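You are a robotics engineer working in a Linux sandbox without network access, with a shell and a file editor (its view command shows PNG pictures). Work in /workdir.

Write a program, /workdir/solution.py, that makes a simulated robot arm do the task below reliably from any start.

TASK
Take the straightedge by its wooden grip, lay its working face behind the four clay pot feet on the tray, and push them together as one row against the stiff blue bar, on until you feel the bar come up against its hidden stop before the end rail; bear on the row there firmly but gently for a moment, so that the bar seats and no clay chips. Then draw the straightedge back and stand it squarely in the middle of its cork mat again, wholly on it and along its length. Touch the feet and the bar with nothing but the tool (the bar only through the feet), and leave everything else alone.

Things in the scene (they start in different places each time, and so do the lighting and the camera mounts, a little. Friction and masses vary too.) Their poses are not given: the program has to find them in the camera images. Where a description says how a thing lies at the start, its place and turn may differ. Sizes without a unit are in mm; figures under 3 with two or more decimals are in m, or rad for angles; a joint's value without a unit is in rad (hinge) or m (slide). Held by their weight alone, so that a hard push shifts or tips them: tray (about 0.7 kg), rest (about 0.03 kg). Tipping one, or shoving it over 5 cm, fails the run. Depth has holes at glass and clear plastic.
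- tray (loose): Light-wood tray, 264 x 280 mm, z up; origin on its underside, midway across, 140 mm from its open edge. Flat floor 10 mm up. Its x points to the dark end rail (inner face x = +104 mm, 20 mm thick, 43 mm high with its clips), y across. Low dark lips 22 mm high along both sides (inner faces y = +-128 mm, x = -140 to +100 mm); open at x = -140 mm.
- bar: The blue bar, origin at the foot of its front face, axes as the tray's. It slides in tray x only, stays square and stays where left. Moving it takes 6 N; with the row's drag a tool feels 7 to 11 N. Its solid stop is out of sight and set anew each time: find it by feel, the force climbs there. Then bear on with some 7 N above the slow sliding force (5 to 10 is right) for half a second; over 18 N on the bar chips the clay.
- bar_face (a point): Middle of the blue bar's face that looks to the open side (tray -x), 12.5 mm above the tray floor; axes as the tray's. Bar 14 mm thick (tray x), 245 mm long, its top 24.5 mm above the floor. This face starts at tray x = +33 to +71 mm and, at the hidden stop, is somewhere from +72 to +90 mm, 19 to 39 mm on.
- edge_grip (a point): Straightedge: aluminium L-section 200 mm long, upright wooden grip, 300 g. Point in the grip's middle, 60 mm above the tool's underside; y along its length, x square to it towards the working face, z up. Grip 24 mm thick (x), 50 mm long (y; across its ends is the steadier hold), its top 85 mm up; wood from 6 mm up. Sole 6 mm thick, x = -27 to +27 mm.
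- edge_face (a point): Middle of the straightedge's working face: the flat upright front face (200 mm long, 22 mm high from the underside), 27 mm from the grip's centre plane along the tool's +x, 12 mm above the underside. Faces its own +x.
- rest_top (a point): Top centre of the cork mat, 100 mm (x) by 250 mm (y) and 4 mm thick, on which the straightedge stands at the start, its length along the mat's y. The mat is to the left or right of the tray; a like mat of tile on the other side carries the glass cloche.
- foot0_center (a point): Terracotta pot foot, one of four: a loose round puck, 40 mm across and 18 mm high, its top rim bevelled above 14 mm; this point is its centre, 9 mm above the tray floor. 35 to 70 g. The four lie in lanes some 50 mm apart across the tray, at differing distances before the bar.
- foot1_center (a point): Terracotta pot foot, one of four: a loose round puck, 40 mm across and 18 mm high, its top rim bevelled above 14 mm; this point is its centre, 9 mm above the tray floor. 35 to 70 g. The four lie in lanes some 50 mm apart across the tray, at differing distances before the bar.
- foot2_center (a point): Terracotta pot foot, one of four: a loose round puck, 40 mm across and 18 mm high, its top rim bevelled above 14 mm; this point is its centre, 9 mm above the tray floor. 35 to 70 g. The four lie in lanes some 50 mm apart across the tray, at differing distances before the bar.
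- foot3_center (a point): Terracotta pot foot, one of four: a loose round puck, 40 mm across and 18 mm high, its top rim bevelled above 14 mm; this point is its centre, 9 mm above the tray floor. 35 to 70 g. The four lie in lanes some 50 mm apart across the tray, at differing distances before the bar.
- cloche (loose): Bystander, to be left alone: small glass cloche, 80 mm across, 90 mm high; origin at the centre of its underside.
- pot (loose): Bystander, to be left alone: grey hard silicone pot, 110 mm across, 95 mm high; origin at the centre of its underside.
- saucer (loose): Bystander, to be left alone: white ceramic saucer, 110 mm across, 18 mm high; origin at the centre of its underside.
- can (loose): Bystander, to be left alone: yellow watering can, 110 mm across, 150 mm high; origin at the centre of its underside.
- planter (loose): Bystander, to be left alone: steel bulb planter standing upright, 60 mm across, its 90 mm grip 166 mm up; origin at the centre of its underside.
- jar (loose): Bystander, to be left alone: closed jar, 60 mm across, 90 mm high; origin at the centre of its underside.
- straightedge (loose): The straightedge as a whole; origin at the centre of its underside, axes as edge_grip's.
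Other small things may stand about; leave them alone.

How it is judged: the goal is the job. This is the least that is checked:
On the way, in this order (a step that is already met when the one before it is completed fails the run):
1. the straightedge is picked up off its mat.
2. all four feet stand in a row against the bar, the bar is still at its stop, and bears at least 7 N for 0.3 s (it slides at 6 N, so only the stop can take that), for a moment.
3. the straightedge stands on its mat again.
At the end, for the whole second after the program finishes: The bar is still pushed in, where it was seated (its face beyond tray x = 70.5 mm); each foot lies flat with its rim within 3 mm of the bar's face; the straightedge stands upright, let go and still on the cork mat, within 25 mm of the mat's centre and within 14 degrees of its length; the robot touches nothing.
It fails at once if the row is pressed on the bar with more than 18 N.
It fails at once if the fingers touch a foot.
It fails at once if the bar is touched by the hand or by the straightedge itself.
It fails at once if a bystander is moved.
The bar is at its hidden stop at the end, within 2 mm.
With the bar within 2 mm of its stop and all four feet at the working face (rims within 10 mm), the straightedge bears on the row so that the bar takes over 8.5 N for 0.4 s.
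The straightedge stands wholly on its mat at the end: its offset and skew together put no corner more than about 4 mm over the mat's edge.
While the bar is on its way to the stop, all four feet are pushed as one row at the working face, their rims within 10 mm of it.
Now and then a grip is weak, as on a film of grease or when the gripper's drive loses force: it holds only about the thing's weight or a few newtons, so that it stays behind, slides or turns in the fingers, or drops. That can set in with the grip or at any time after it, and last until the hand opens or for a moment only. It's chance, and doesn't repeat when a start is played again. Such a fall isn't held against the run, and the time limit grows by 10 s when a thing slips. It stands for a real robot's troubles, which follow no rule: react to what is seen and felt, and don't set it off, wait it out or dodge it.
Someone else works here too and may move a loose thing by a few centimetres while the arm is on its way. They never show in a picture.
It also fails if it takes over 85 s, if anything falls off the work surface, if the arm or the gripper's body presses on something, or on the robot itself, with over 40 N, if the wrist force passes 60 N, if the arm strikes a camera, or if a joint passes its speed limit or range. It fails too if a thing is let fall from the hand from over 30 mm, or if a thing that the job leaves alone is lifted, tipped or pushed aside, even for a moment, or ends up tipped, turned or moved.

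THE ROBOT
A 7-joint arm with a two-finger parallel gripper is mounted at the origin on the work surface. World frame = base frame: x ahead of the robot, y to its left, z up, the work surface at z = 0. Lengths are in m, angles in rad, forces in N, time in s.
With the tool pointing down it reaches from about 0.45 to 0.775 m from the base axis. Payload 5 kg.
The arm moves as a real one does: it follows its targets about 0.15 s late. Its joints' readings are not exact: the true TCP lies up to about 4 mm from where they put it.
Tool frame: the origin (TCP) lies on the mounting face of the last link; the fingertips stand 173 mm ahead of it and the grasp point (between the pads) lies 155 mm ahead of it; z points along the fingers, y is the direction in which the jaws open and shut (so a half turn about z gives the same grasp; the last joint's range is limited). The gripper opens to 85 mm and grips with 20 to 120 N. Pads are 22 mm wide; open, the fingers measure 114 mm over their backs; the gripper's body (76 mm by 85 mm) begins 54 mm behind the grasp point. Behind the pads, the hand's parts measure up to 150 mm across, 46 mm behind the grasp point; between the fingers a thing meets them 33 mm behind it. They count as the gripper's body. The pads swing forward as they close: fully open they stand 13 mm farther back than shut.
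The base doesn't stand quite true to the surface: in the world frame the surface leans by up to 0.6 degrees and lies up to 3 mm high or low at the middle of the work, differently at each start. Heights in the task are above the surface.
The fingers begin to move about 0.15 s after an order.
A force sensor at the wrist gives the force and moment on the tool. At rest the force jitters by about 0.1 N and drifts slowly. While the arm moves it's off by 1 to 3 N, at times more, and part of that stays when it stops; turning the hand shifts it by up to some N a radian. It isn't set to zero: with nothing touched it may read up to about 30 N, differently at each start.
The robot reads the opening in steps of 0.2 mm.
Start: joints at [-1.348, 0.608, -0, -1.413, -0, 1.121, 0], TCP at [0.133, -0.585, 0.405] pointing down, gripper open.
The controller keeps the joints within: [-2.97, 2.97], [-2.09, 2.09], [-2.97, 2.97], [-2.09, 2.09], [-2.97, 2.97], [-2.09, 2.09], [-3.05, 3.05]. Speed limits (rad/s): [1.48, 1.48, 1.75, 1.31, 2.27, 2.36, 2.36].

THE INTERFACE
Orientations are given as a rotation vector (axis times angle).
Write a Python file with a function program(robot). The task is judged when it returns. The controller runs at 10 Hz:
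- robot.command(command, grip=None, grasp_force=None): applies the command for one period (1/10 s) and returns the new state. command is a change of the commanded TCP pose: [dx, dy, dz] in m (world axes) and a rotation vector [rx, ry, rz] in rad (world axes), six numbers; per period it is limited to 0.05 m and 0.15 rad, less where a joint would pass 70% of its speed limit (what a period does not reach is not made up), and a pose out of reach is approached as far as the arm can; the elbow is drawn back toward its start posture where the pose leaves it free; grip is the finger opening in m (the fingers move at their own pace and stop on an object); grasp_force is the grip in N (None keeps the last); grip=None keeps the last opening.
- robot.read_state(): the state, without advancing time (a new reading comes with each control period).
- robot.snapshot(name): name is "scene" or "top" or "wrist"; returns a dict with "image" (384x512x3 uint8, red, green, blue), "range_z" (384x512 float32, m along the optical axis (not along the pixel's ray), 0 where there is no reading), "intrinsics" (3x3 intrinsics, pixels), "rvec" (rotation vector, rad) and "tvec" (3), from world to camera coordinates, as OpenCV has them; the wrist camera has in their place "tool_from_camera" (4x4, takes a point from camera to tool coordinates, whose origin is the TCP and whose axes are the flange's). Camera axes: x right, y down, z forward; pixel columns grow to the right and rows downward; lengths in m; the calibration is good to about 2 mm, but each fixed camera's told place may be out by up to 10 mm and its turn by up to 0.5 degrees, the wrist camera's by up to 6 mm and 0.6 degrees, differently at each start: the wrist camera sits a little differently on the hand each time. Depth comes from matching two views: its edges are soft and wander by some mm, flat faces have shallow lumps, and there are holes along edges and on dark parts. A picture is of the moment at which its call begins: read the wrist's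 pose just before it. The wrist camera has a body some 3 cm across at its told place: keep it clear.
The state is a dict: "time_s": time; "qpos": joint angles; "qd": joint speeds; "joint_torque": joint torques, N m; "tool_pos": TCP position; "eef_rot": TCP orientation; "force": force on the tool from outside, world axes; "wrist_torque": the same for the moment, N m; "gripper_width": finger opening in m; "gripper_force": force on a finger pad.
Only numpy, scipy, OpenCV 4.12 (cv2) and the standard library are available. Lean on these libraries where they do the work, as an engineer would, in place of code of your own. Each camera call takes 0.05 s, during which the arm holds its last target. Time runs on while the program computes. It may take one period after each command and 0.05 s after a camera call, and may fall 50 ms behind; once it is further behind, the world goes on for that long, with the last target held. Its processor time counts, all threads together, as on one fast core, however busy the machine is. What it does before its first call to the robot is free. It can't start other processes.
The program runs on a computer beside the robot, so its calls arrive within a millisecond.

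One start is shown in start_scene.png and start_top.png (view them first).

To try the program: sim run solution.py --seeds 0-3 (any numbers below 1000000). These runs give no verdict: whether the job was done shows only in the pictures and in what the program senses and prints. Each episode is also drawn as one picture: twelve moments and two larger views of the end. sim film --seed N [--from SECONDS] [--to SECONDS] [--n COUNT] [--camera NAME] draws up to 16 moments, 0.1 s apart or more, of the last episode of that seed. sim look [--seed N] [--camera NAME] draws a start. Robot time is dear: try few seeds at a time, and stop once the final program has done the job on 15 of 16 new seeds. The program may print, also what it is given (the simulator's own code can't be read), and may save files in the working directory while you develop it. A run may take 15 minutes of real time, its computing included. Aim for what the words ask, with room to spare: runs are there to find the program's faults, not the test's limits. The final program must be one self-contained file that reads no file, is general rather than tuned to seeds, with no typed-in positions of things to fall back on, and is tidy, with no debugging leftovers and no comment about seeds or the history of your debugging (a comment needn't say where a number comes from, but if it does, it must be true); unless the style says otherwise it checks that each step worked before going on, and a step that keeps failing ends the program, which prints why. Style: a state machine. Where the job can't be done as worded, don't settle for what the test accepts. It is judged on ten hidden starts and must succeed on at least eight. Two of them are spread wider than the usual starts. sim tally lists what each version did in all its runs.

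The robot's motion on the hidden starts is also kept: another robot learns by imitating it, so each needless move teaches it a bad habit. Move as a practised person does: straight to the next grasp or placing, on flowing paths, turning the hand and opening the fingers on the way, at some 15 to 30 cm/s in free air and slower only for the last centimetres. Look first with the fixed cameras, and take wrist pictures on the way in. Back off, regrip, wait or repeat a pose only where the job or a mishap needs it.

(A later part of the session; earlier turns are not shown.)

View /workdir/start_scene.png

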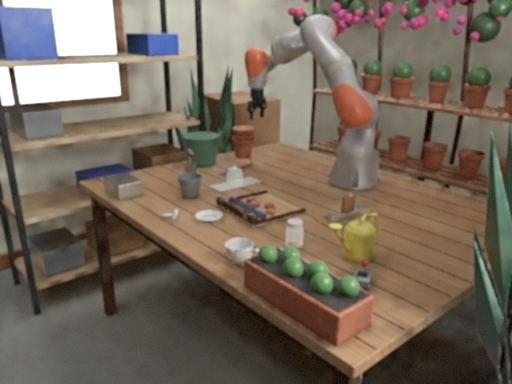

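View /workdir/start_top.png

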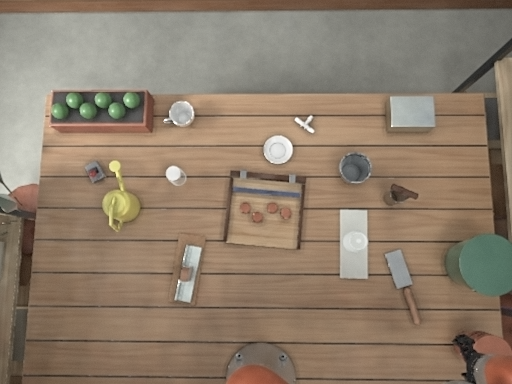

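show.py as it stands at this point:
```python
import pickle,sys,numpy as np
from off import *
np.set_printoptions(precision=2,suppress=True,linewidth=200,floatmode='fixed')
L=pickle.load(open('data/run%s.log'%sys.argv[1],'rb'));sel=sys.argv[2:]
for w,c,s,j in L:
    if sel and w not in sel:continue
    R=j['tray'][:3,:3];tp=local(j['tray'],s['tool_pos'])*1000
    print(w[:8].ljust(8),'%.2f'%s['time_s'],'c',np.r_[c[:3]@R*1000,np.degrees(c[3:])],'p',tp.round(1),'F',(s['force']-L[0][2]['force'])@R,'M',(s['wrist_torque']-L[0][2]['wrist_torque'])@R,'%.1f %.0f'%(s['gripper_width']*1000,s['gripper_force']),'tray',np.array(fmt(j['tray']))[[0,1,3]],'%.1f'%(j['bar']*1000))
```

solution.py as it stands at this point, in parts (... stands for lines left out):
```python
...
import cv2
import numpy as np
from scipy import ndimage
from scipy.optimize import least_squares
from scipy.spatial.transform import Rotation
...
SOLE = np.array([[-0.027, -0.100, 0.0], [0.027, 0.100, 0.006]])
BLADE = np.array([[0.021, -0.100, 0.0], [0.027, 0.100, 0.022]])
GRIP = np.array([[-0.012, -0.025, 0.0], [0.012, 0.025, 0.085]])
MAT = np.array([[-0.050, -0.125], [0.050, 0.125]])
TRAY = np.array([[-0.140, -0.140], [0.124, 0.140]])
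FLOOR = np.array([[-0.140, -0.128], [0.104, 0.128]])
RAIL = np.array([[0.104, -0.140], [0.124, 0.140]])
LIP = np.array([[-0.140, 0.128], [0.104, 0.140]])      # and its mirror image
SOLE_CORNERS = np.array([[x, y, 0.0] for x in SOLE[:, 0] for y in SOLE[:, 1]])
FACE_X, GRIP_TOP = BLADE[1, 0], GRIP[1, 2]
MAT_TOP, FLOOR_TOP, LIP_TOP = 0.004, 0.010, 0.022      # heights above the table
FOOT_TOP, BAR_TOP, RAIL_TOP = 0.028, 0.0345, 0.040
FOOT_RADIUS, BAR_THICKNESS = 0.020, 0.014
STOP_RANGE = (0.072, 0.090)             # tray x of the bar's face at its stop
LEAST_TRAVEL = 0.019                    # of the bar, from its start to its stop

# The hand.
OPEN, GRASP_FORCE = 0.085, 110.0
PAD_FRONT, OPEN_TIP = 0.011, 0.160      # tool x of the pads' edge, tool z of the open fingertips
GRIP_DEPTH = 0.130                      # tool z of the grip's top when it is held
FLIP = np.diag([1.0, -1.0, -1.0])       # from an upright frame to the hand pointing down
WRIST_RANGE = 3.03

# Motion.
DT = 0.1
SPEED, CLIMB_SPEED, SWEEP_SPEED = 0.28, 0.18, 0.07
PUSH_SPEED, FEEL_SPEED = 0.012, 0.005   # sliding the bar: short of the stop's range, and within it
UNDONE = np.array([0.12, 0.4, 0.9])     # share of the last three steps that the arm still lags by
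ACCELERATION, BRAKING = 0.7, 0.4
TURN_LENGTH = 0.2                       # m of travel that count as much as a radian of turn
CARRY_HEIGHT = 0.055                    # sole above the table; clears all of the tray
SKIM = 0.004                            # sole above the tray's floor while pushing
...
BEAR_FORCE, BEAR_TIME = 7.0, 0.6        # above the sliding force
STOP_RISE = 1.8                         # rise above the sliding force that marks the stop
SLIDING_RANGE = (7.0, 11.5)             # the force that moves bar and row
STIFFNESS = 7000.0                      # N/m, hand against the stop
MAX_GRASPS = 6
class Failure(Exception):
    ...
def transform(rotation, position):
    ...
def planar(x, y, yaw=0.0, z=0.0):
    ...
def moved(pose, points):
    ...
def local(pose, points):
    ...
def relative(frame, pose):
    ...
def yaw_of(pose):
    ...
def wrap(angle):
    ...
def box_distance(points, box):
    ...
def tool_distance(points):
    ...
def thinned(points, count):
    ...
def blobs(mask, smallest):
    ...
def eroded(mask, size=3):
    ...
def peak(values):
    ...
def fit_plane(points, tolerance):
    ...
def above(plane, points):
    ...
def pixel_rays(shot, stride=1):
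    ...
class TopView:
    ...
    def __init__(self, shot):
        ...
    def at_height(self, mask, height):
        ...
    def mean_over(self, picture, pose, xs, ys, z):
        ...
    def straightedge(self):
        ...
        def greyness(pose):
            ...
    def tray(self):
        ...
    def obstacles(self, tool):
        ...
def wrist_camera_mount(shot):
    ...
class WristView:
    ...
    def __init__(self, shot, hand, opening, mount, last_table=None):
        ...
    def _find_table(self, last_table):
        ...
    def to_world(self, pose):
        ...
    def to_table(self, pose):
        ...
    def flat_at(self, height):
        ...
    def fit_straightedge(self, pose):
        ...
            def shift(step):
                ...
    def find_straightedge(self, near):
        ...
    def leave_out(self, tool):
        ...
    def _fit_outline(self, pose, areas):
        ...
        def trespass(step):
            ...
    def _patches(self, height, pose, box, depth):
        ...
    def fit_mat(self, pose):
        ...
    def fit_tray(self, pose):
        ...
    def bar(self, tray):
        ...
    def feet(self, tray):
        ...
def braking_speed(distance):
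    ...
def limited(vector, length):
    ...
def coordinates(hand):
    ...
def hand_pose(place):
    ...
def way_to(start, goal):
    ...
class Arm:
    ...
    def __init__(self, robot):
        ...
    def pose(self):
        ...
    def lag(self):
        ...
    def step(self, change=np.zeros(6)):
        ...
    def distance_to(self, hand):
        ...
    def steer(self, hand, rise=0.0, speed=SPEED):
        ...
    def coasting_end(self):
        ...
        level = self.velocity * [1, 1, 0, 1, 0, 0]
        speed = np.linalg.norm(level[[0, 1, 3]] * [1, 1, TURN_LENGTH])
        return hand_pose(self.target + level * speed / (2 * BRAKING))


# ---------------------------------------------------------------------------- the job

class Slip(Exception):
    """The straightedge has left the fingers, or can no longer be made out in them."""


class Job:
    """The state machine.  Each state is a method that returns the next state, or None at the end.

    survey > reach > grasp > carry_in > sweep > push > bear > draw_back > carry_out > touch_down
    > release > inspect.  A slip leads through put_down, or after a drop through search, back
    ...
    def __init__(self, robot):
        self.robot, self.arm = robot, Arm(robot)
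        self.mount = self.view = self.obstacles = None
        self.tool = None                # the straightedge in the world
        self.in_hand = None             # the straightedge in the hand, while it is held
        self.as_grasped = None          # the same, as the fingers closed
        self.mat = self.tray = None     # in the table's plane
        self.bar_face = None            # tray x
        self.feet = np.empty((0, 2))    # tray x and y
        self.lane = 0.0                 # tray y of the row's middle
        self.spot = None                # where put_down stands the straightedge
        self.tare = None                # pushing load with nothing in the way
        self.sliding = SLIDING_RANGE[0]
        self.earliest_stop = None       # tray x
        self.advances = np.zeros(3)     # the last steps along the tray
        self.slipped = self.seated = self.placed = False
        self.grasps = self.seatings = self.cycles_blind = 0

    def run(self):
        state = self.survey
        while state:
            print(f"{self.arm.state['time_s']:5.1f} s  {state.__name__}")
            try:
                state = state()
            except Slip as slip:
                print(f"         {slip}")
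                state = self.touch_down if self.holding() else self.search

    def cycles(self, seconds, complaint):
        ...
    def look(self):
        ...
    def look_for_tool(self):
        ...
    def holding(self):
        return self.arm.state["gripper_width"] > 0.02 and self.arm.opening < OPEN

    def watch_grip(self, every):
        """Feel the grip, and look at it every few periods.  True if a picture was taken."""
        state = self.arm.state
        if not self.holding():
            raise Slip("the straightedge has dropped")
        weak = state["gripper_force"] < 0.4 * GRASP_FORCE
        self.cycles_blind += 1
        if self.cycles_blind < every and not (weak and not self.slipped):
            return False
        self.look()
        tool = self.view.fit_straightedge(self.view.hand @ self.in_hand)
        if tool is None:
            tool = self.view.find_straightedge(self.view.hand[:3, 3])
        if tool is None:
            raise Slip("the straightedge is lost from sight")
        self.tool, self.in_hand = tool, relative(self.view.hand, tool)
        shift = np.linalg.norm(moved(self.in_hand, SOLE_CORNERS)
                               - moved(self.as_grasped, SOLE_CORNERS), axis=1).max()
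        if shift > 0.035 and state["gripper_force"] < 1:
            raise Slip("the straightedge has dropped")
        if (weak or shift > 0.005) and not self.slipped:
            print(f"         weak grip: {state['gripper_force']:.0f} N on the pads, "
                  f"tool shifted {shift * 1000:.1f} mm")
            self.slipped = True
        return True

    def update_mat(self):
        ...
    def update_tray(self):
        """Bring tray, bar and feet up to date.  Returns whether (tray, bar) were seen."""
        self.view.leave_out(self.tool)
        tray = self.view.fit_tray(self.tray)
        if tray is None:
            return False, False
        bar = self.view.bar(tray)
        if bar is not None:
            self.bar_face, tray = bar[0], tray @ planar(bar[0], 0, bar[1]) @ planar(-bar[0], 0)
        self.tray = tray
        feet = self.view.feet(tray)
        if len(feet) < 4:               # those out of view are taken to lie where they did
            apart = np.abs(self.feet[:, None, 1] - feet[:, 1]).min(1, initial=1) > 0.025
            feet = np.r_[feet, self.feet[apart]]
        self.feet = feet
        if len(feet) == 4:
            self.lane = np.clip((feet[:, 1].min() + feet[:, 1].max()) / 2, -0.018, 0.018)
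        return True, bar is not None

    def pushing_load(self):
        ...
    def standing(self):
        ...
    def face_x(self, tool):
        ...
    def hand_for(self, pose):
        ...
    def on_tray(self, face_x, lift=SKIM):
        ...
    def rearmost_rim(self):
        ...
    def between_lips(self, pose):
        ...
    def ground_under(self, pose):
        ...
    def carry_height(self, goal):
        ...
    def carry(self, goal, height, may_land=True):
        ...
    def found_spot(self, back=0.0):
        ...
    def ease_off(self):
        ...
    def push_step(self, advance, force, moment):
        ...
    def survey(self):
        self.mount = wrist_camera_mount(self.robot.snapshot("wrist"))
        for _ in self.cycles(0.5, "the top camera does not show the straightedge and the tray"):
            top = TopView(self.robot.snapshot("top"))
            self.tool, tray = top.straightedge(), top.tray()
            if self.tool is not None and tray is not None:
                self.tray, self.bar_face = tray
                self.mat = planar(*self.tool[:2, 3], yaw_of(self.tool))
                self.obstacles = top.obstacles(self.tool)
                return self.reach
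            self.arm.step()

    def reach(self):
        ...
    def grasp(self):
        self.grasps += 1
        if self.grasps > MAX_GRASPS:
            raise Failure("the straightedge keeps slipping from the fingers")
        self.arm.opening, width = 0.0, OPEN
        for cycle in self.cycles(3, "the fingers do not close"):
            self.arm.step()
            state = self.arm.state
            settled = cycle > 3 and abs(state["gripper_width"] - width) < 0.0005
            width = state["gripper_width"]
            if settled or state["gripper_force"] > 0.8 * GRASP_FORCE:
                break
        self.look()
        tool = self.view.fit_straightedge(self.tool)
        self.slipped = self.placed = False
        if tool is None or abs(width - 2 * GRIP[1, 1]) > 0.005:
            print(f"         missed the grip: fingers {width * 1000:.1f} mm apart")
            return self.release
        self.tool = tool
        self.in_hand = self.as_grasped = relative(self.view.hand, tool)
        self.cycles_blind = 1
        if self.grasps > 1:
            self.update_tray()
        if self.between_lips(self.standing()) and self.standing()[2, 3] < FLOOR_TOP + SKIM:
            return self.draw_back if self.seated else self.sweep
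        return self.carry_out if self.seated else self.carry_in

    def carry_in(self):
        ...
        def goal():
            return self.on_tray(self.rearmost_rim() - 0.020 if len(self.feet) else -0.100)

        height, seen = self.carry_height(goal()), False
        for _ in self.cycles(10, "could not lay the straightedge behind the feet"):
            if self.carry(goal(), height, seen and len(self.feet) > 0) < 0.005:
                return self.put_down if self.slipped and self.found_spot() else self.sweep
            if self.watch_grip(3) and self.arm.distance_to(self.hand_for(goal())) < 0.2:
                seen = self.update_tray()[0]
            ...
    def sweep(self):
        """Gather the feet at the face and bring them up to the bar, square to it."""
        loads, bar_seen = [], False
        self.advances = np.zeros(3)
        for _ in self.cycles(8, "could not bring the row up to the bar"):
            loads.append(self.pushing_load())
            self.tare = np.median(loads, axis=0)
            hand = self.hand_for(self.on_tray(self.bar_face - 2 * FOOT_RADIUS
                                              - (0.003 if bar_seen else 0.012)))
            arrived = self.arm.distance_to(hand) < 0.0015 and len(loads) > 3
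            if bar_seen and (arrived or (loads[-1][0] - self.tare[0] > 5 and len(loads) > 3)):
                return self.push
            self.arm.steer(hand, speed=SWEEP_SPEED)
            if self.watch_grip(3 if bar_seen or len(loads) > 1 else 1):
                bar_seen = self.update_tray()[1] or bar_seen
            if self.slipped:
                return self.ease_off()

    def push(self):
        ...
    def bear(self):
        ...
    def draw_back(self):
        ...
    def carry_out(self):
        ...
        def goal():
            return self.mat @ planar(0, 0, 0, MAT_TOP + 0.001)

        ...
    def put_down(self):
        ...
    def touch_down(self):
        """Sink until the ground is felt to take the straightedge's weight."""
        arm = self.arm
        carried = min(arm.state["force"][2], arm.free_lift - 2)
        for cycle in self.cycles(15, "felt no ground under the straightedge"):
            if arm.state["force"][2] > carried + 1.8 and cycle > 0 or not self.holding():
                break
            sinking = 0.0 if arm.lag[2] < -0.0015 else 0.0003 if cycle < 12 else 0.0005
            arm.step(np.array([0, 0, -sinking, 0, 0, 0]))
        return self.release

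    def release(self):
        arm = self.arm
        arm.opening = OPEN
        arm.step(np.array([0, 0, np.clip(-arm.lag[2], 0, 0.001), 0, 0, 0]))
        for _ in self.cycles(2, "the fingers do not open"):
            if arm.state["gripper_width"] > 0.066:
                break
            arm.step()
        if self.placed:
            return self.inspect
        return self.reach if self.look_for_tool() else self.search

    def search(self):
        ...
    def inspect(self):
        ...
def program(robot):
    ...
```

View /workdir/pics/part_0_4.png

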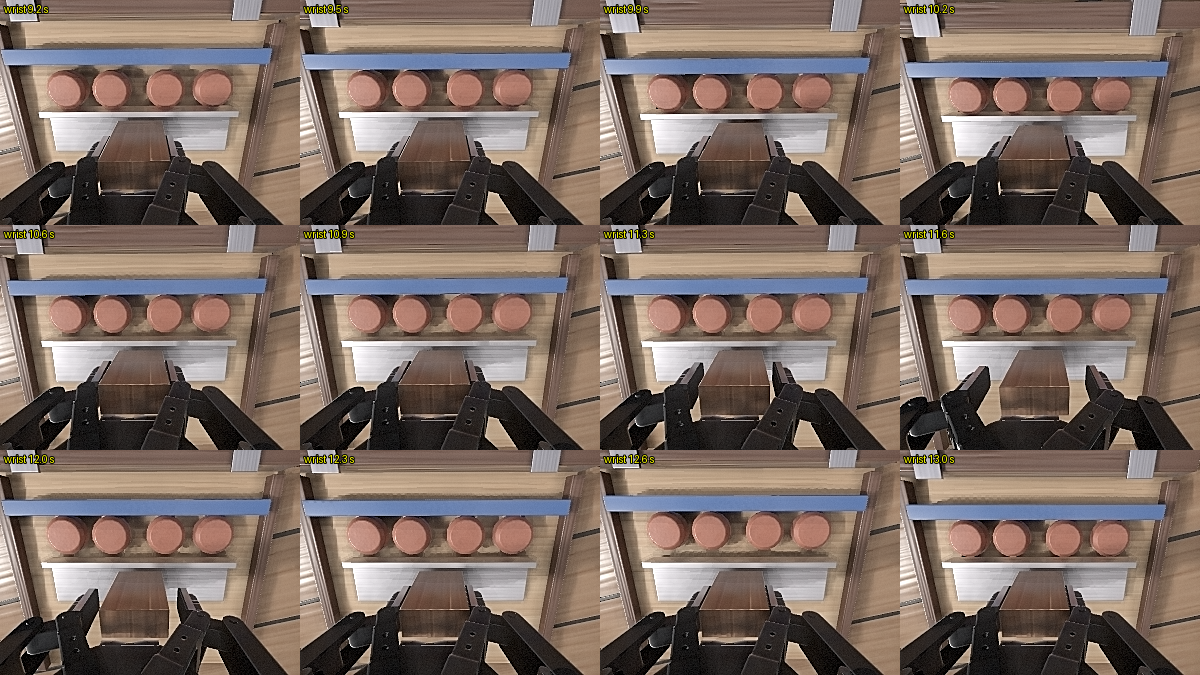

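```bash
cd /workdir; python3 - <<'E'
s=open('solution.py').read()
def rep(a,b):
    global s
    assert s.count(a)==1,(a,s.count(a)); s=s.replace(a,b)
rep('''class Slip(Exception):
    """The straightedge has left the fingers, or can no longer be made out in them."""
''','''class Mishap(Exception):
    """The straightedge is not where it should be in the hand; carries the state to go on with."""
''')
rep('''            except Slip as slip:
                print(f"         {slip}")
                state = self.touch_down if self.holding() else self.search
''','''            except Mishap as mishap:
                reason, state = mishap.args
                print(f"         {reason}")
''')
rep('''        return self.arm.state["gripper_width"] > 0.02 and self.arm.opening < OPEN
''','''        width, force = self.arm.state["gripper_width"], self.arm.state["gripper_force"]
        return width > 0.044 or (width > 0.015 and force > 20)
''')
rep('''        if not self.holding():
            raise Slip("the straightedge has dropped")''','''        if not self.holding():
            raise Mishap("the straightedge has dropped", self.search)''')
rep('''            raise Slip("the straightedge is lost from sight")''','''            raise Mishap("the straightedge is lost from sight",
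                         self.touch_down if state["gripper_force"] > 1 else self.search)''')
rep('''        if shift > 0.035 and state["gripper_force"] < 1:
            raise Slip("the straightedge has dropped")''','''        if state["gripper_force"] < 1 and box_distance(local(self.in_hand, GRASP_POINT), GRIP) > 0.015:
            raise Mishap("the straightedge has dropped", self.search)''')
rep('''GRIP_DEPTH = 0.130 ''','''GRASP_POINT = np.array([0.0, 0.0, 0.155])
GRIP_DEPTH = 0.130 ''')
rep('''            self.arm.step()
            state = self.arm.state
            settled''','''            # The pads swing forward as they squeeze; rising a little keeps that off the ground.
            self.arm.step(np.array([0, 0, 0.0008 if cycle == 3 else 0, 0, 0, 0]))
            state = self.arm.state
            settled''')
rep('''            sinking = 0.0 if arm.lag[2] < -0.0015 else 0.0003 if cycle < 12 else 0.0005
            arm.step(np.array([0, 0, -sinking, 0, 0, 0]))''','''            sinking = 0.0 if arm.lag[2] < -0.0015 else 0.00025 if cycle < 15 else 0.0005
            coasting = 0.6 * DT * arm.velocity * [1, 1, 0, 1, 0, 0] * (not self.placed)
            arm.step(coasting - [0, 0, sinking, 0, 0, 0])''')
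rep("np.clip(-arm.lag[2], 0, 0.001)","np.clip(0.0003 - arm.lag[2], 0, 0.001)")
rep("self.mat @ planar(0, 0, 0, MAT_TOP + 0.001)","self.mat @ planar(0, 0, 0, MAT_TOP + 0.0007)")
rep('''        """Bring tray, bar and feet up to date.  Returns whether (tray, bar) were seen."""''','''        """Bring tray, bar and feet up to date.  True if the tray was in view."""''')
rep('''            return False, False
        bar = self.view.bar(tray)
        if bar is not None:
''','''            return False
        bar = self.view.bar(tray)
        if bar is not None:
            self.bar_seen = True
''')
rep("return True, bar is not None","return True")
rep("seen = self.update_tray()[0]","seen = self.update_tray()")
rep("loads, bar_seen = [], False","loads = []")
rep("(0.003 if bar_seen else 0.012)","(0.003 if self.bar_seen else 0.012)")
rep('''            arrived = self.arm.distance_to(hand) < 0.0015 and len(loads) > 3
            if bar_seen and (arrived or (loads[-1][0] - self.tare[0] > 5 and len(loads) > 3)):
''','''            arrived = self.bar_seen and self.arm.distance_to(hand) < 0.0015
            if len(loads) > 3 and (arrived or loads[-1][0] - self.tare[0] > 5):
''')
rep('''            if self.watch_grip(3 if bar_seen or len(loads) > 1 else 1):
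                bar_seen = self.update_tray()[1] or bar_seen
''','''            if self.watch_grip(3):
                self.update_tray()
''')
rep("self.slipped = self.seated = self.placed = False","self.bar_seen = self.slipped = self.seated = self.placed = False")
open('solution.py','w').write(s)
E
cat > dev.sh <<'E'
#!/bin/bash
(cat solution.py; echo "FAULT=${2:-[]}"; cat wrap.txt) > dev.py; sim run dev.py --seeds $1 | sed 's/ (forces smoothed.*limit)//' | awk '/printed:/{next} /DBG bear/{printf "%s ",$4; next} /^ +[0-9.]+ s  /{printf "%s:%s ",$3,$1; next}{print}'
E
./dev.sh 5-6 "[('carry_in',19,3,.056),('carry_out',8,3,.056)]";  ./dev.sh 1-2 "[('carry_in',10,3,.056),('bear',3,3,.052),('carry_out',4,3,.056)]"
```

```text
seed 5: stopped at 9.31 s: the force at the wrist passed 60 N (9.31 s)
  peaks: {'wrist_N': 63.52, 'joint_speed': 0.27}
survey:0.0 reach:0.0 grasp:6.0 carry_in:6.5     FAULT carry_in
             weak grip: 0 N on the pads, tool shifted 5.5 mm
put_down:8.9 seed 6: stopped at 12.77 s: the force at the wrist passed 60 N (12.77 s)
  peaks: {'wrist_N': 64.18, 'joint_speed': 0.28}
survey:0.0 reach:0.0 grasp:5.8 carry_in:6.2              weak grip: 22 N on the pads, tool shifted 6.1 mm
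put_down:6.7 touch_down:7.4 release:8.2 reach:8.5 grasp:9.2 carry_in:9.8     FAULT carry_in
             weak grip: 0 N on the pads, tool shifted 6.2 mm
put_down:11.8 touch_down:12.8 seed 5 drawn, picture: /workdir/pics/film_23_5.png
seed 6 drawn, picture: /workdir/pics/film_23_6.png
2 run
seed 1: ran (32.53 s, 0.18 s of it while the program computed)
  peaks: {'wrist_N': 50.04, 'joint_speed': 0.49}
survey:0.0 reach:0.0 grasp:4.2 carry_in:4.7     FAULT carry_in
             weak grip: 0 N on the pads, tool shifted 10.5 mm
             the straightedge has dropped
search:6.5 reach:6.9 grasp:8.9 carry_in:9.4 sweep:11.3 push:12.8 bear:18.1 2.8 5.6 6.2     FAULT bear
6.7 -8.8              weak grip: 0 N on the pads, tool shifted 5.3 mm
put_down:18.5 release:18.5 reach:18.9 grasp:19.5 sweep:20.0 push:20.4 bear:21.7 2.2 4.6 5.7 5.9 6.4 6.7 6.9 7.0 7.0              slid at 8.0 N, bore 15.0 N; bar at 77.6 mm, gaps [-1.  -1.1 -0.9 -0.9] mm
draw_back:22.6 carry_out:23.1     FAULT carry_out
             weak grip: 0 N on the pads, tool shifted 5.9 mm
             the straightedge has dropped
search:24.4 reach:24.8 grasp:26.5 carry_out:27.1 touch_down:29.2 release:30.1 inspect:30.4              0.5 mm off the mat's centre, skew 0.0 deg, corners 22.4 mm inside
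    done
    data/run16974798 t=31.2
seed 2: ran (13.6 s)
  peaks: {'wrist_N': 13.01, 'joint_speed': 0.48}
survey:0.0 reach:0.0 grasp:3.9 carry_in:4.3     FAULT carry_in
             weak grip: 0 N on the pads, tool shifted 5.7 mm
             the straightedge has dropped
search:6.0     stopped: cannot find the straightedge
    data/run16929479 t=12.3
seed 1 drawn, picture: /workdir/pics/film_25_1.png
seed 2 drawn, picture: /workdir/pics/film_25_2.png
2 run
```

```bash
cd /workdir; sim film --seed 5 --from 8.5 --to 9.3 --n 8 --camera wrist; sim film --seed 6 --from 11.4 --to 12.8 --n 12 --camera wrist; python3 show.py 16974798 | awk '$2>5.7 && $2<9.8' | cut -c1-150;python3 show.py 16974798 | awk '$2>23.3 && $2<27.3' | cut -c1-150
```

View /workdir/pics/film_25_2.png

```text
picture: /workdir/pics/part_1_5.png
picture: /workdir/pics/part_2_6.png
carry_in 5.75 c [ 4.28 22.89  0.60  0.01  0.04 -4.45] p [-118.30 -241.50  268.50] F [ 0.87  5.48 -4.06] M [-0.18  0.07 -0.11] 49.5 53 tray [632.33 103
carry_in 5.85 c [ 3.29 22.97  0.00  0.01  0.02 -4.49] p [-114.70 -222.90  268.80] F [ 0.76  4.82 -3.76] M [-0.13  0.05 -0.10] 49.5 53 tray [632.33 103
carry_in 5.95 c [ 2.27 23.00  0.00  0.00  0.01 -4.53] p [-111.10 -201.20  269.10] F [ 0.45  5.51 -1.07] M [-0.09  0.03 -0.09] 55.0 0 tray [632.33 103.
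carry_in 6.10 c [ 1.17 22.96  7.00  0.04 -0.16 -4.58] p [-107.90 -172.90  270.00] F [1.47 1.15 4.36] M [-1.04 -0.20 -0.14] 56.0 3 tray [632.33 103.56 
carry_in 6.20 c [ 0.13 22.89  3.01  0.01 -0.08 -4.62] p [-106.20 -154.90  274.70] F [ 2.40 -8.26 35.16] M [-4.00 -0.54 -0.20] 56.0 18 tray [632.33 103
carry_in 6.30 c [-0.93 22.77  0.00  0.00 -0.04 -4.66] p [-105.70 -132.80  277.90] F [ 3.19 -0.39 26.30] M [-1.91 -0.31 -0.11] 50.3 14 tray [632.33 103
carry_in 6.50 c [-0.45 16.71  7.00  0.96  0.13 -3.67] p [-115.70  -85.80  280.00] F [ 1.56  3.34 -2.16] M [-0.07  0.07 -0.12] 20.2 0 tray [644.94  90.
search   6.60 c [-0.30 11.15 14.00 -0.28 -0.02 -2.45] p [-116.20  -73.70  284.80] F [ 1.85  5.09 -2.53] M [ 0.00  0.05 -0.12] 5.1 0 tray [644.94  90.8
search   6.70 c [-0.15  5.60 18.00 -0.14 -0.01 -1.23] p [-116.40  -62.10  295.60] F [ 0.80  4.41 -1.13] M [-0.02  0.02 -0.13] 6.2 0 tray [644.94  90.8
search   6.80 c [-0.00  0.04 18.00 -0.07 -0.00 -0.01] p [-116.50  -54.50  310.90] F [ 1.65  6.26 -2.14] M [ 0.01  0.04 -0.13] 21.0 0 tray [644.94  90.
search   6.90 c [ 0.00  0.00 16.82 -0.04 -0.00 -0.00] p [-116.60  -51.50  327.90] F [ 1.99  4.90 -0.94] M [-0.02  0.05 -0.13] 36.1 0 tray [644.94  90.
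reach    7.11 c [-0.96 -0.22 10.23 -1.44  0.93  2.00] p [-116.90  -50.30  351.40] F [ 2.16  5.44 -0.90] M [-0.03  0.03 -0.14] 66.7 0 tray [644.94  90.
reach    7.21 c [-1.91 -0.45  5.67 -1.49  0.86  4.00] p [-117.60  -50.40  358.90] F [ 1.90  4.68 -0.91] M [-0.03  0.02 -0.12] 80.3 0 tray [644.94  90.
reach    7.31 c [-2.87 -0.66 -1.06 -1.56  0.73  6.01] p [-119.10  -50.70  365.00] F [1.80 4.62 0.49] M [ 0.02  0.01 -0.13] 85.0 0 tray [644.94  90.86 
reach    7.46 c [-4.12 -0.36 -7.60 -1.67  0.41  8.01] p [-122.30  -51.40  366.70] F [2.28 4.99 0.96] M [ 0.01 -0.02 -0.12] 85.0 0 tray [644.94  90.86 
reach    7.56 c [ -4.09  -0.34 -11.25  -1.71   0.18   7.97] p [-125.30  -51.80  362.00] F [ 1.32  5.14 -0.18] M [ 0.04 -0.01 -0.12] 85.0 0 tray [644.9
reach    7.66 c [ -3.50  -0.27 -13.12  -1.71  -0.04   6.86] p [-128.90  -52.20  353.00] F [0.16 5.14 0.14] M [ 0.06 -0.00 -0.10] 85.0 0 tray [644.94  
reach    7.81 c [ -3.18  -0.72 -13.00  -0.98   0.01   5.86] p [-133.50  -52.60  338.40] F [0.67 6.44 0.27] M [ 0.11 -0.02 -0.09] 85.0 0 tray [644.94  
reach    7.91 c [ -2.56  -0.56 -13.05  -0.49  -0.04   4.70] p [-136.10  -53.10  327.90] F [ 0.30  5.79 -0.26] M [ 0.14  0.03 -0.07] 85.0 0 tray [644.9
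reach    8.01 c [ -1.94  -0.41 -12.39  -0.24  -0.04   3.55] p [-138.60  -53.60  315.70] F [-0.30  6.66 -0.56] M [ 0.12  0.04 -0.05] 85.0 0 tray [644.9
reach    8.16 c [ -1.43  -0.18 -15.65  -0.17  -0.00   2.52] p [-141.40  -54.20  299.80] F [ 0.56  5.86 -0.50] M [ 0.11  0.05 -0.07] 85.0 0 tray [644.9
reach    8.26 c [ -0.79  -0.10 -18.00  -0.08  -0.00   1.39] p [-142.50  -54.30  287.40] F [-0.55  5.88 -0.44] M [ 0.12  0.04 -0.06] 85.0 0 tray [644.9
reach    8.36 c [ -0.09  -0.01 -15.92  -0.04  -0.00   0.16] p [-143.50  -54.50  271.70] F [-0.73  6.04 -1.33] M [ 0.12  0.06 -0.06] 85.0 0 tray [644.9
reach    8.51 c [ -0.42   0.42 -12.03  -0.02   0.01   0.31] p [-144.20  -54.40  251.80] F [-0.26  5.85 -1.21] M [ 0.15  0.05 -0.04] 85.0 0 tray [644.9
reach    8.61 c [-0.00 -0.00 -8.03 -0.01  0.01 -0.00] p [-144.40  -54.20  241.40] F [-0.26  6.63 -1.91] M [ 0.14  0.05 -0.07] 85.0 0 tray [644.94  90.
reach    8.71 c [-0.00  0.00 -4.03 -0.01  0.00 -0.00] p [-144.60  -54.10  232.60] F [-0.43  5.86 -2.13] M [ 0.15  0.05 -0.04] 85.0 0 tray [644.94  90.
reach    8.86 c [ 0.42 -0.10 -0.06 -0.02 -0.01 -0.18] p [-144.70  -54.00  225.50] F [-0.66  5.90 -1.65] M [ 0.13  0.04 -0.04] 85.0 0 tray [644.94  90.
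grasp    8.96 c [0.00 0.00 0.00 0.00 0.00 0.00] p [-144.50  -54.10  224.30] F [-0.57  6.26 -1.39] M [ 0.14  0.04 -0.05] 85.0 0 tray [644.94  90.86  15
grasp    9.06 c [0.00 0.00 0.00 0.00 0.00 0.00] p [-144.40  -54.10  223.90] F [-0.47  6.07 -1.33] M [ 0.15  0.06 -0.07] 79.4 0 tray [644.94  90.86  15
grasp    9.16 c [0.00 0.00 0.00 0.00 0.00 0.00] p [-144.30  -54.10  223.80] F [-0.33  6.05 -1.13] M [ 0.13  0.05 -0.04] 65.8 0 tray [644.94  90.86  15
grasp    9.26 c [0.00 0.00 0.80 0.00 0.00 0.00] p [-144.30  -54.10  223.80] F [-0.35  6.15 -1.15] M [ 0.13  0.05 -0.07] 51.2 0 tray [644.94  90.86  15
grasp    9.36 c [0.00 0.00 0.00 0.00 0.00 0.00] p [-144.30  -54.10  224.30] F [-0.15  6.11 -1.88] M [ 0.16 -0.06 -0.03] 48.9 113 tray [644.94  90.86  
carry_in 9.51 c [ 0.00  0.00  7.00  1.61  0.58 -0.14] p [-145.70  -54.30  225.10] F [-0.64  5.93 -5.33] M [ 0.25  0.09 -0.06] 48.9 114 tray [646.93  9
carry_in 9.61 c [ 0.00  0.00 14.00  1.61  0.58 -0.12] p [-145.80  -54.20  229.90] F [-0.68  6.31 -5.61] M [ 0.23  0.10 -0.06] 48.9 114 tray [646.93  9
carry_in 9.76 c [ 1.20  1.45 11.88  1.62  0.56 -2.03] p [-145.60  -54.20  242.90] F [-0.55  5.56 -4.37] M [ 0.15  0.08 -0.07] 48.9 114 tray [646.93  9
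carry_ou 23.31 c [-12.46  -8.03   7.88   0.04  -0.06   1.70] p [-56.90  -5.00 250.60] F [ 1.81  4.78 -2.92] M [ 0.05  0.10 -0.12] 48.9 114 tray [647.1
carry_ou 23.46 c [ -8.50 -12.58   4.02   0.03  -0.03   2.71] p [-74.30 -12.80 261.30] F [ 2.08  5.59 -3.11] M [ 0.07  0.06 -0.13] 48.9 114 tray [647.1
carry_ou 23.56 c [ -4.50 -17.08   0.01   0.02  -0.02   3.74] p [-82.20 -22.10 265.10] F [ 1.45  5.76 -3.14] M [ 0.06  0.09 -0.12] 48.9 114 tray [647.1
carry_ou 23.66 c [ -0.72 -21.66   0.00   0.01  -0.01   4.80] p [-87.60 -36.70 266.80] F [ 0.86  5.01 -0.15] M [ 0.03  0.07 -0.13] 54.7 0 tray [647.17 
carry_ou 23.81 c [ -1.06 -22.12   5.07   0.11   0.11   4.91] p [-91.00 -60.70 267.90] F [ 0.59 11.16  1.11] M [ 1.05  0.13 -0.14] 56.0 2 tray [647.17 
carry_ou 23.91 c [ -1.97 -22.13   0.68   0.05   0.06   4.88] p [-92.10 -78.20 270.60] F [ 1.62  6.33 -0.90] M [ 0.13  0.04 -0.13] 56.0 0 tray [647.17 
carry_ou 24.01 c [ -2.88 -22.10   0.00   0.02   0.03   4.85] p [-93.70 -98.80 272.40] F [2.24 5.93 3.21] M [-0.46 -0.26 -0.01] 50.1 5 tray [647.17  92
carry_ou 24.16 c [ -2.14 -16.62   7.00   1.55   0.75   3.64] p [ -95.80 -124.90  275.40] F [ 5.70 16.70 32.78] M [ 3.03 -0.51 -0.26] 44.8 107 tray [64
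carry_ou 24.26 c [ -1.44 -11.43  12.82   1.51   0.83   2.33] p [ -98.60 -139.90  278.80] F [ 1.15  3.94 -4.93] M [-0.21  0.11 -0.12] 43.9 112 tray [64
carry_ou 24.36 c [ -2.42 -17.38   8.82   0.96   0.59   3.34] p [-100.40 -153.70  287.90] F [ 1.03  5.25 -0.68] M [-0.07  0.06 -0.12] 33.8 0 tray [647.
search   24.46 c [ -1.61 -11.59  15.82  -1.41  -0.98   2.17] p [-102.40 -168.60  298.00] F [ 1.48  4.28 -0.97] M [-0.17  0.03 -0.11] 17.8 0 tray [647.
search   24.56 c [-0.81 -5.80 18.00 -1.38 -1.03  1.08] p [-104.20 -181.50  311.40] F [ 0.25  4.40 -1.32] M [-0.20  0.04 -0.12] 15.7 0 tray [647.17  92
search   24.66 c [-0.00 -0.01 16.92 -0.75 -0.57 -0.00] p [-105.40 -189.60  327.70] F [ 0.86  4.67 -1.26] M [-0.20  0.03 -0.08] 30.5 0 tray [647.17  92
search   24.76 c [-0.66 -5.81 12.92 -0.37 -0.29  1.11] p [-105.80 -193.30  344.20] F [ 2.17  5.99 -0.96] M [-0.09  0.03 -0.07] 45.5 0 tray [647.17  92
reach    24.91 c [-0.46  0.99  5.92 -1.61 -0.61  0.65] p [-106.50 -198.20  361.70] F [ 0.97  4.74 -0.57] M [-0.08  0.05 -0.10] 67.5 0 tray [647.17  92
reach    25.01 c [-0.23  7.76 -1.08 -1.60 -0.62  0.16] p [-107.10 -198.00  367.60] F [1.25 3.89 0.24] M [-0.12  0.07 -0.09] 80.9 0 tray [647.17  92.23
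reach    25.11 c [-0.12 14.49 -8.08 -1.61 -0.61 -0.36] p [-107.30 -192.70  368.90] F [1.26 3.96 1.00] M [-0.09  0.04 -0.10] 85.0 0 tray [647.17  92.23
reach    25.26 c [-0.32 21.12 -9.57 -1.19 -0.27 -1.01] p [-107.40 -178.10  363.10] F [1.11 3.52 0.22] M [-0.11  0.05 -0.10] 85.0 0 tray [647.17  92.23
reach    25.36 c [ -1.51  24.21 -11.18  -0.60  -0.12  -1.53] p [-107.60 -162.50  355.90] F [ 1.19  4.49 -0.64] M [-0.03  0.04 -0.11] 85.0 0 tray [647.
reach    25.46 c [ -2.32  20.02 -12.76  -0.30  -0.05  -1.30] p [-108.50 -141.70  346.00] F [ 1.03  5.47 -0.63] M [ 0.05  0.03 -0.08] 85.0 0 tray [647.
reach    25.61 c [ -3.16  15.68 -13.10   0.09  -0.21  -1.09] p [-111.00 -116.00  331.30] F [ 1.57  5.47 -0.10] M [ 0.03  0.03 -0.11] 85.0 0 tray [647.
reach    25.71 c [ -2.85  11.67 -12.48   0.05  -0.11  -0.84] p [-113.40 -102.40  320.80] F [ 1.62  4.97 -0.88] M [ 0.08  0.03 -0.09] 85.0 0 tray [647.
reach    25.81 c [ -2.18   7.77 -17.41   0.02  -0.05  -0.57] p [-116.00  -90.10  308.30] F [ 0.88  6.64 -0.15] M [ 0.11  0.07 -0.07] 85.0 0 tray [647.
reach    25.96 c [ -0.91   4.45 -18.00  -0.09   0.15   0.80] p [-119.00  -78.50  289.00] F [1.22 5.64 0.55] M [ 0.06  0.05 -0.09] 85.0 0 tray [647.17 
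reach    26.06 c [ -0.18   0.73 -15.52  -0.05   0.08   0.13] p [-120.00  -74.20  274.90] F [ 2.44  5.49 -0.56] M [ 0.10  0.04 -0.13] 85.0 0 tray [647.
reach    26.16 c [ -0.00  -0.00 -11.52  -0.02   0.04  -0.00] p [-120.60  -72.00  260.10] F [ 1.23  5.36 -1.50] M [ 0.10  0.04 -0.09] 85.0 0 tray [647.
reach    26.31 c [-0.30  0.32 -7.67 -0.00  0.00 -0.10] p [-121.00  -71.00  244.10] F [ 1.67  5.34 -1.38] M [ 0.08  0.04 -0.10] 85.0 0 tray [647.17  92
reach    26.41 c [-0.00 -0.00 -3.52 -0.00  0.00 -0.00] p [-121.20  -70.70  237.00] F [ 0.75  5.44 -1.58] M [ 0.06  0.04 -0.09] 85.0 0 tray [647.17  92
reach    26.51 c [-0.00  0.00  0.00 -0.00  0.00 -0.00] p [-121.30  -70.60  232.30] F [ 1.01  5.81 -1.75] M [ 0.07  0.05 -0.10] 85.0 0 tray [647.17  92
grasp    26.66 c [0.00 0.00 0.00 0.00 0.00 0.00] p [-121.40  -70.50  230.00] F [ 1.39  5.37 -0.94] M [ 0.08  0.04 -0.11] 85.0 0 tray [647.17  92.23  1
grasp    26.76 c [0.00 0.00 0.00 0.00 0.00 0.00] p [-121.40  -70.50  229.70] F [ 1.23  5.55 -0.89] M [ 0.07  0.05 -0.13] 79.4 0 tray [647.17  92.23  1
grasp    26.86 c [0.00 0.00 0.00 0.00 0.00 0.00] p [-121.40  -70.50  229.60] F [ 1.44  5.55 -0.77] M [ 0.07  0.03 -0.11] 65.8 0 tray [647.17  92.23  1
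grasp    26.96 c [0.00 0.00 0.80 0.00 0.00 0.00] p [-121.40  -70.50  229.70] F [ 1.19  5.46 -0.93] M [ 0.07  0.05 -0.10] 51.2 0 tray [647.17  92.23  1
grasp    27.06 c [0.00 0.00 0.00 0.00 0.00 0.00] p [-121.30  -70.50  230.20] F [ 1.55  5.80 -2.00] M [ 0.11 -0.03 -0.09] 48.9 113 tray [647.17  92.23 
carry_ou 27.21 c [ 0.00  0.00  7.00  1.66  0.43 -0.09] p [-119.80  -69.50  231.00] F [ 1.19  5.22 -4.95] M [ 0.12  0.06 -0.11] 48.9 114 tray [645.98
```

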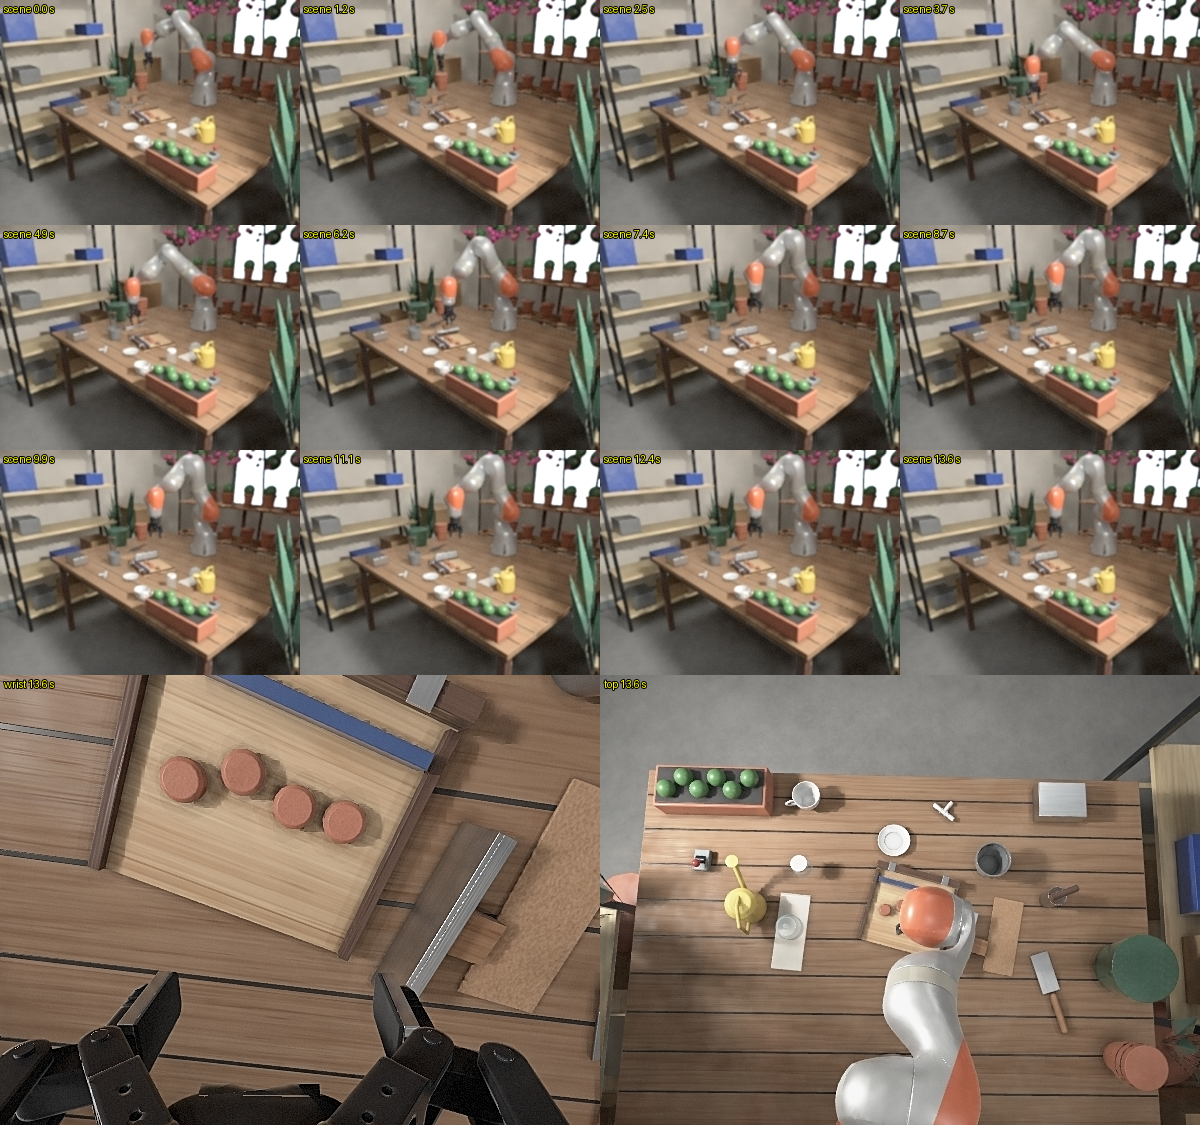

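View /workdir/pics/part_1_5.png

View /workdir/pics/part_2_6.png

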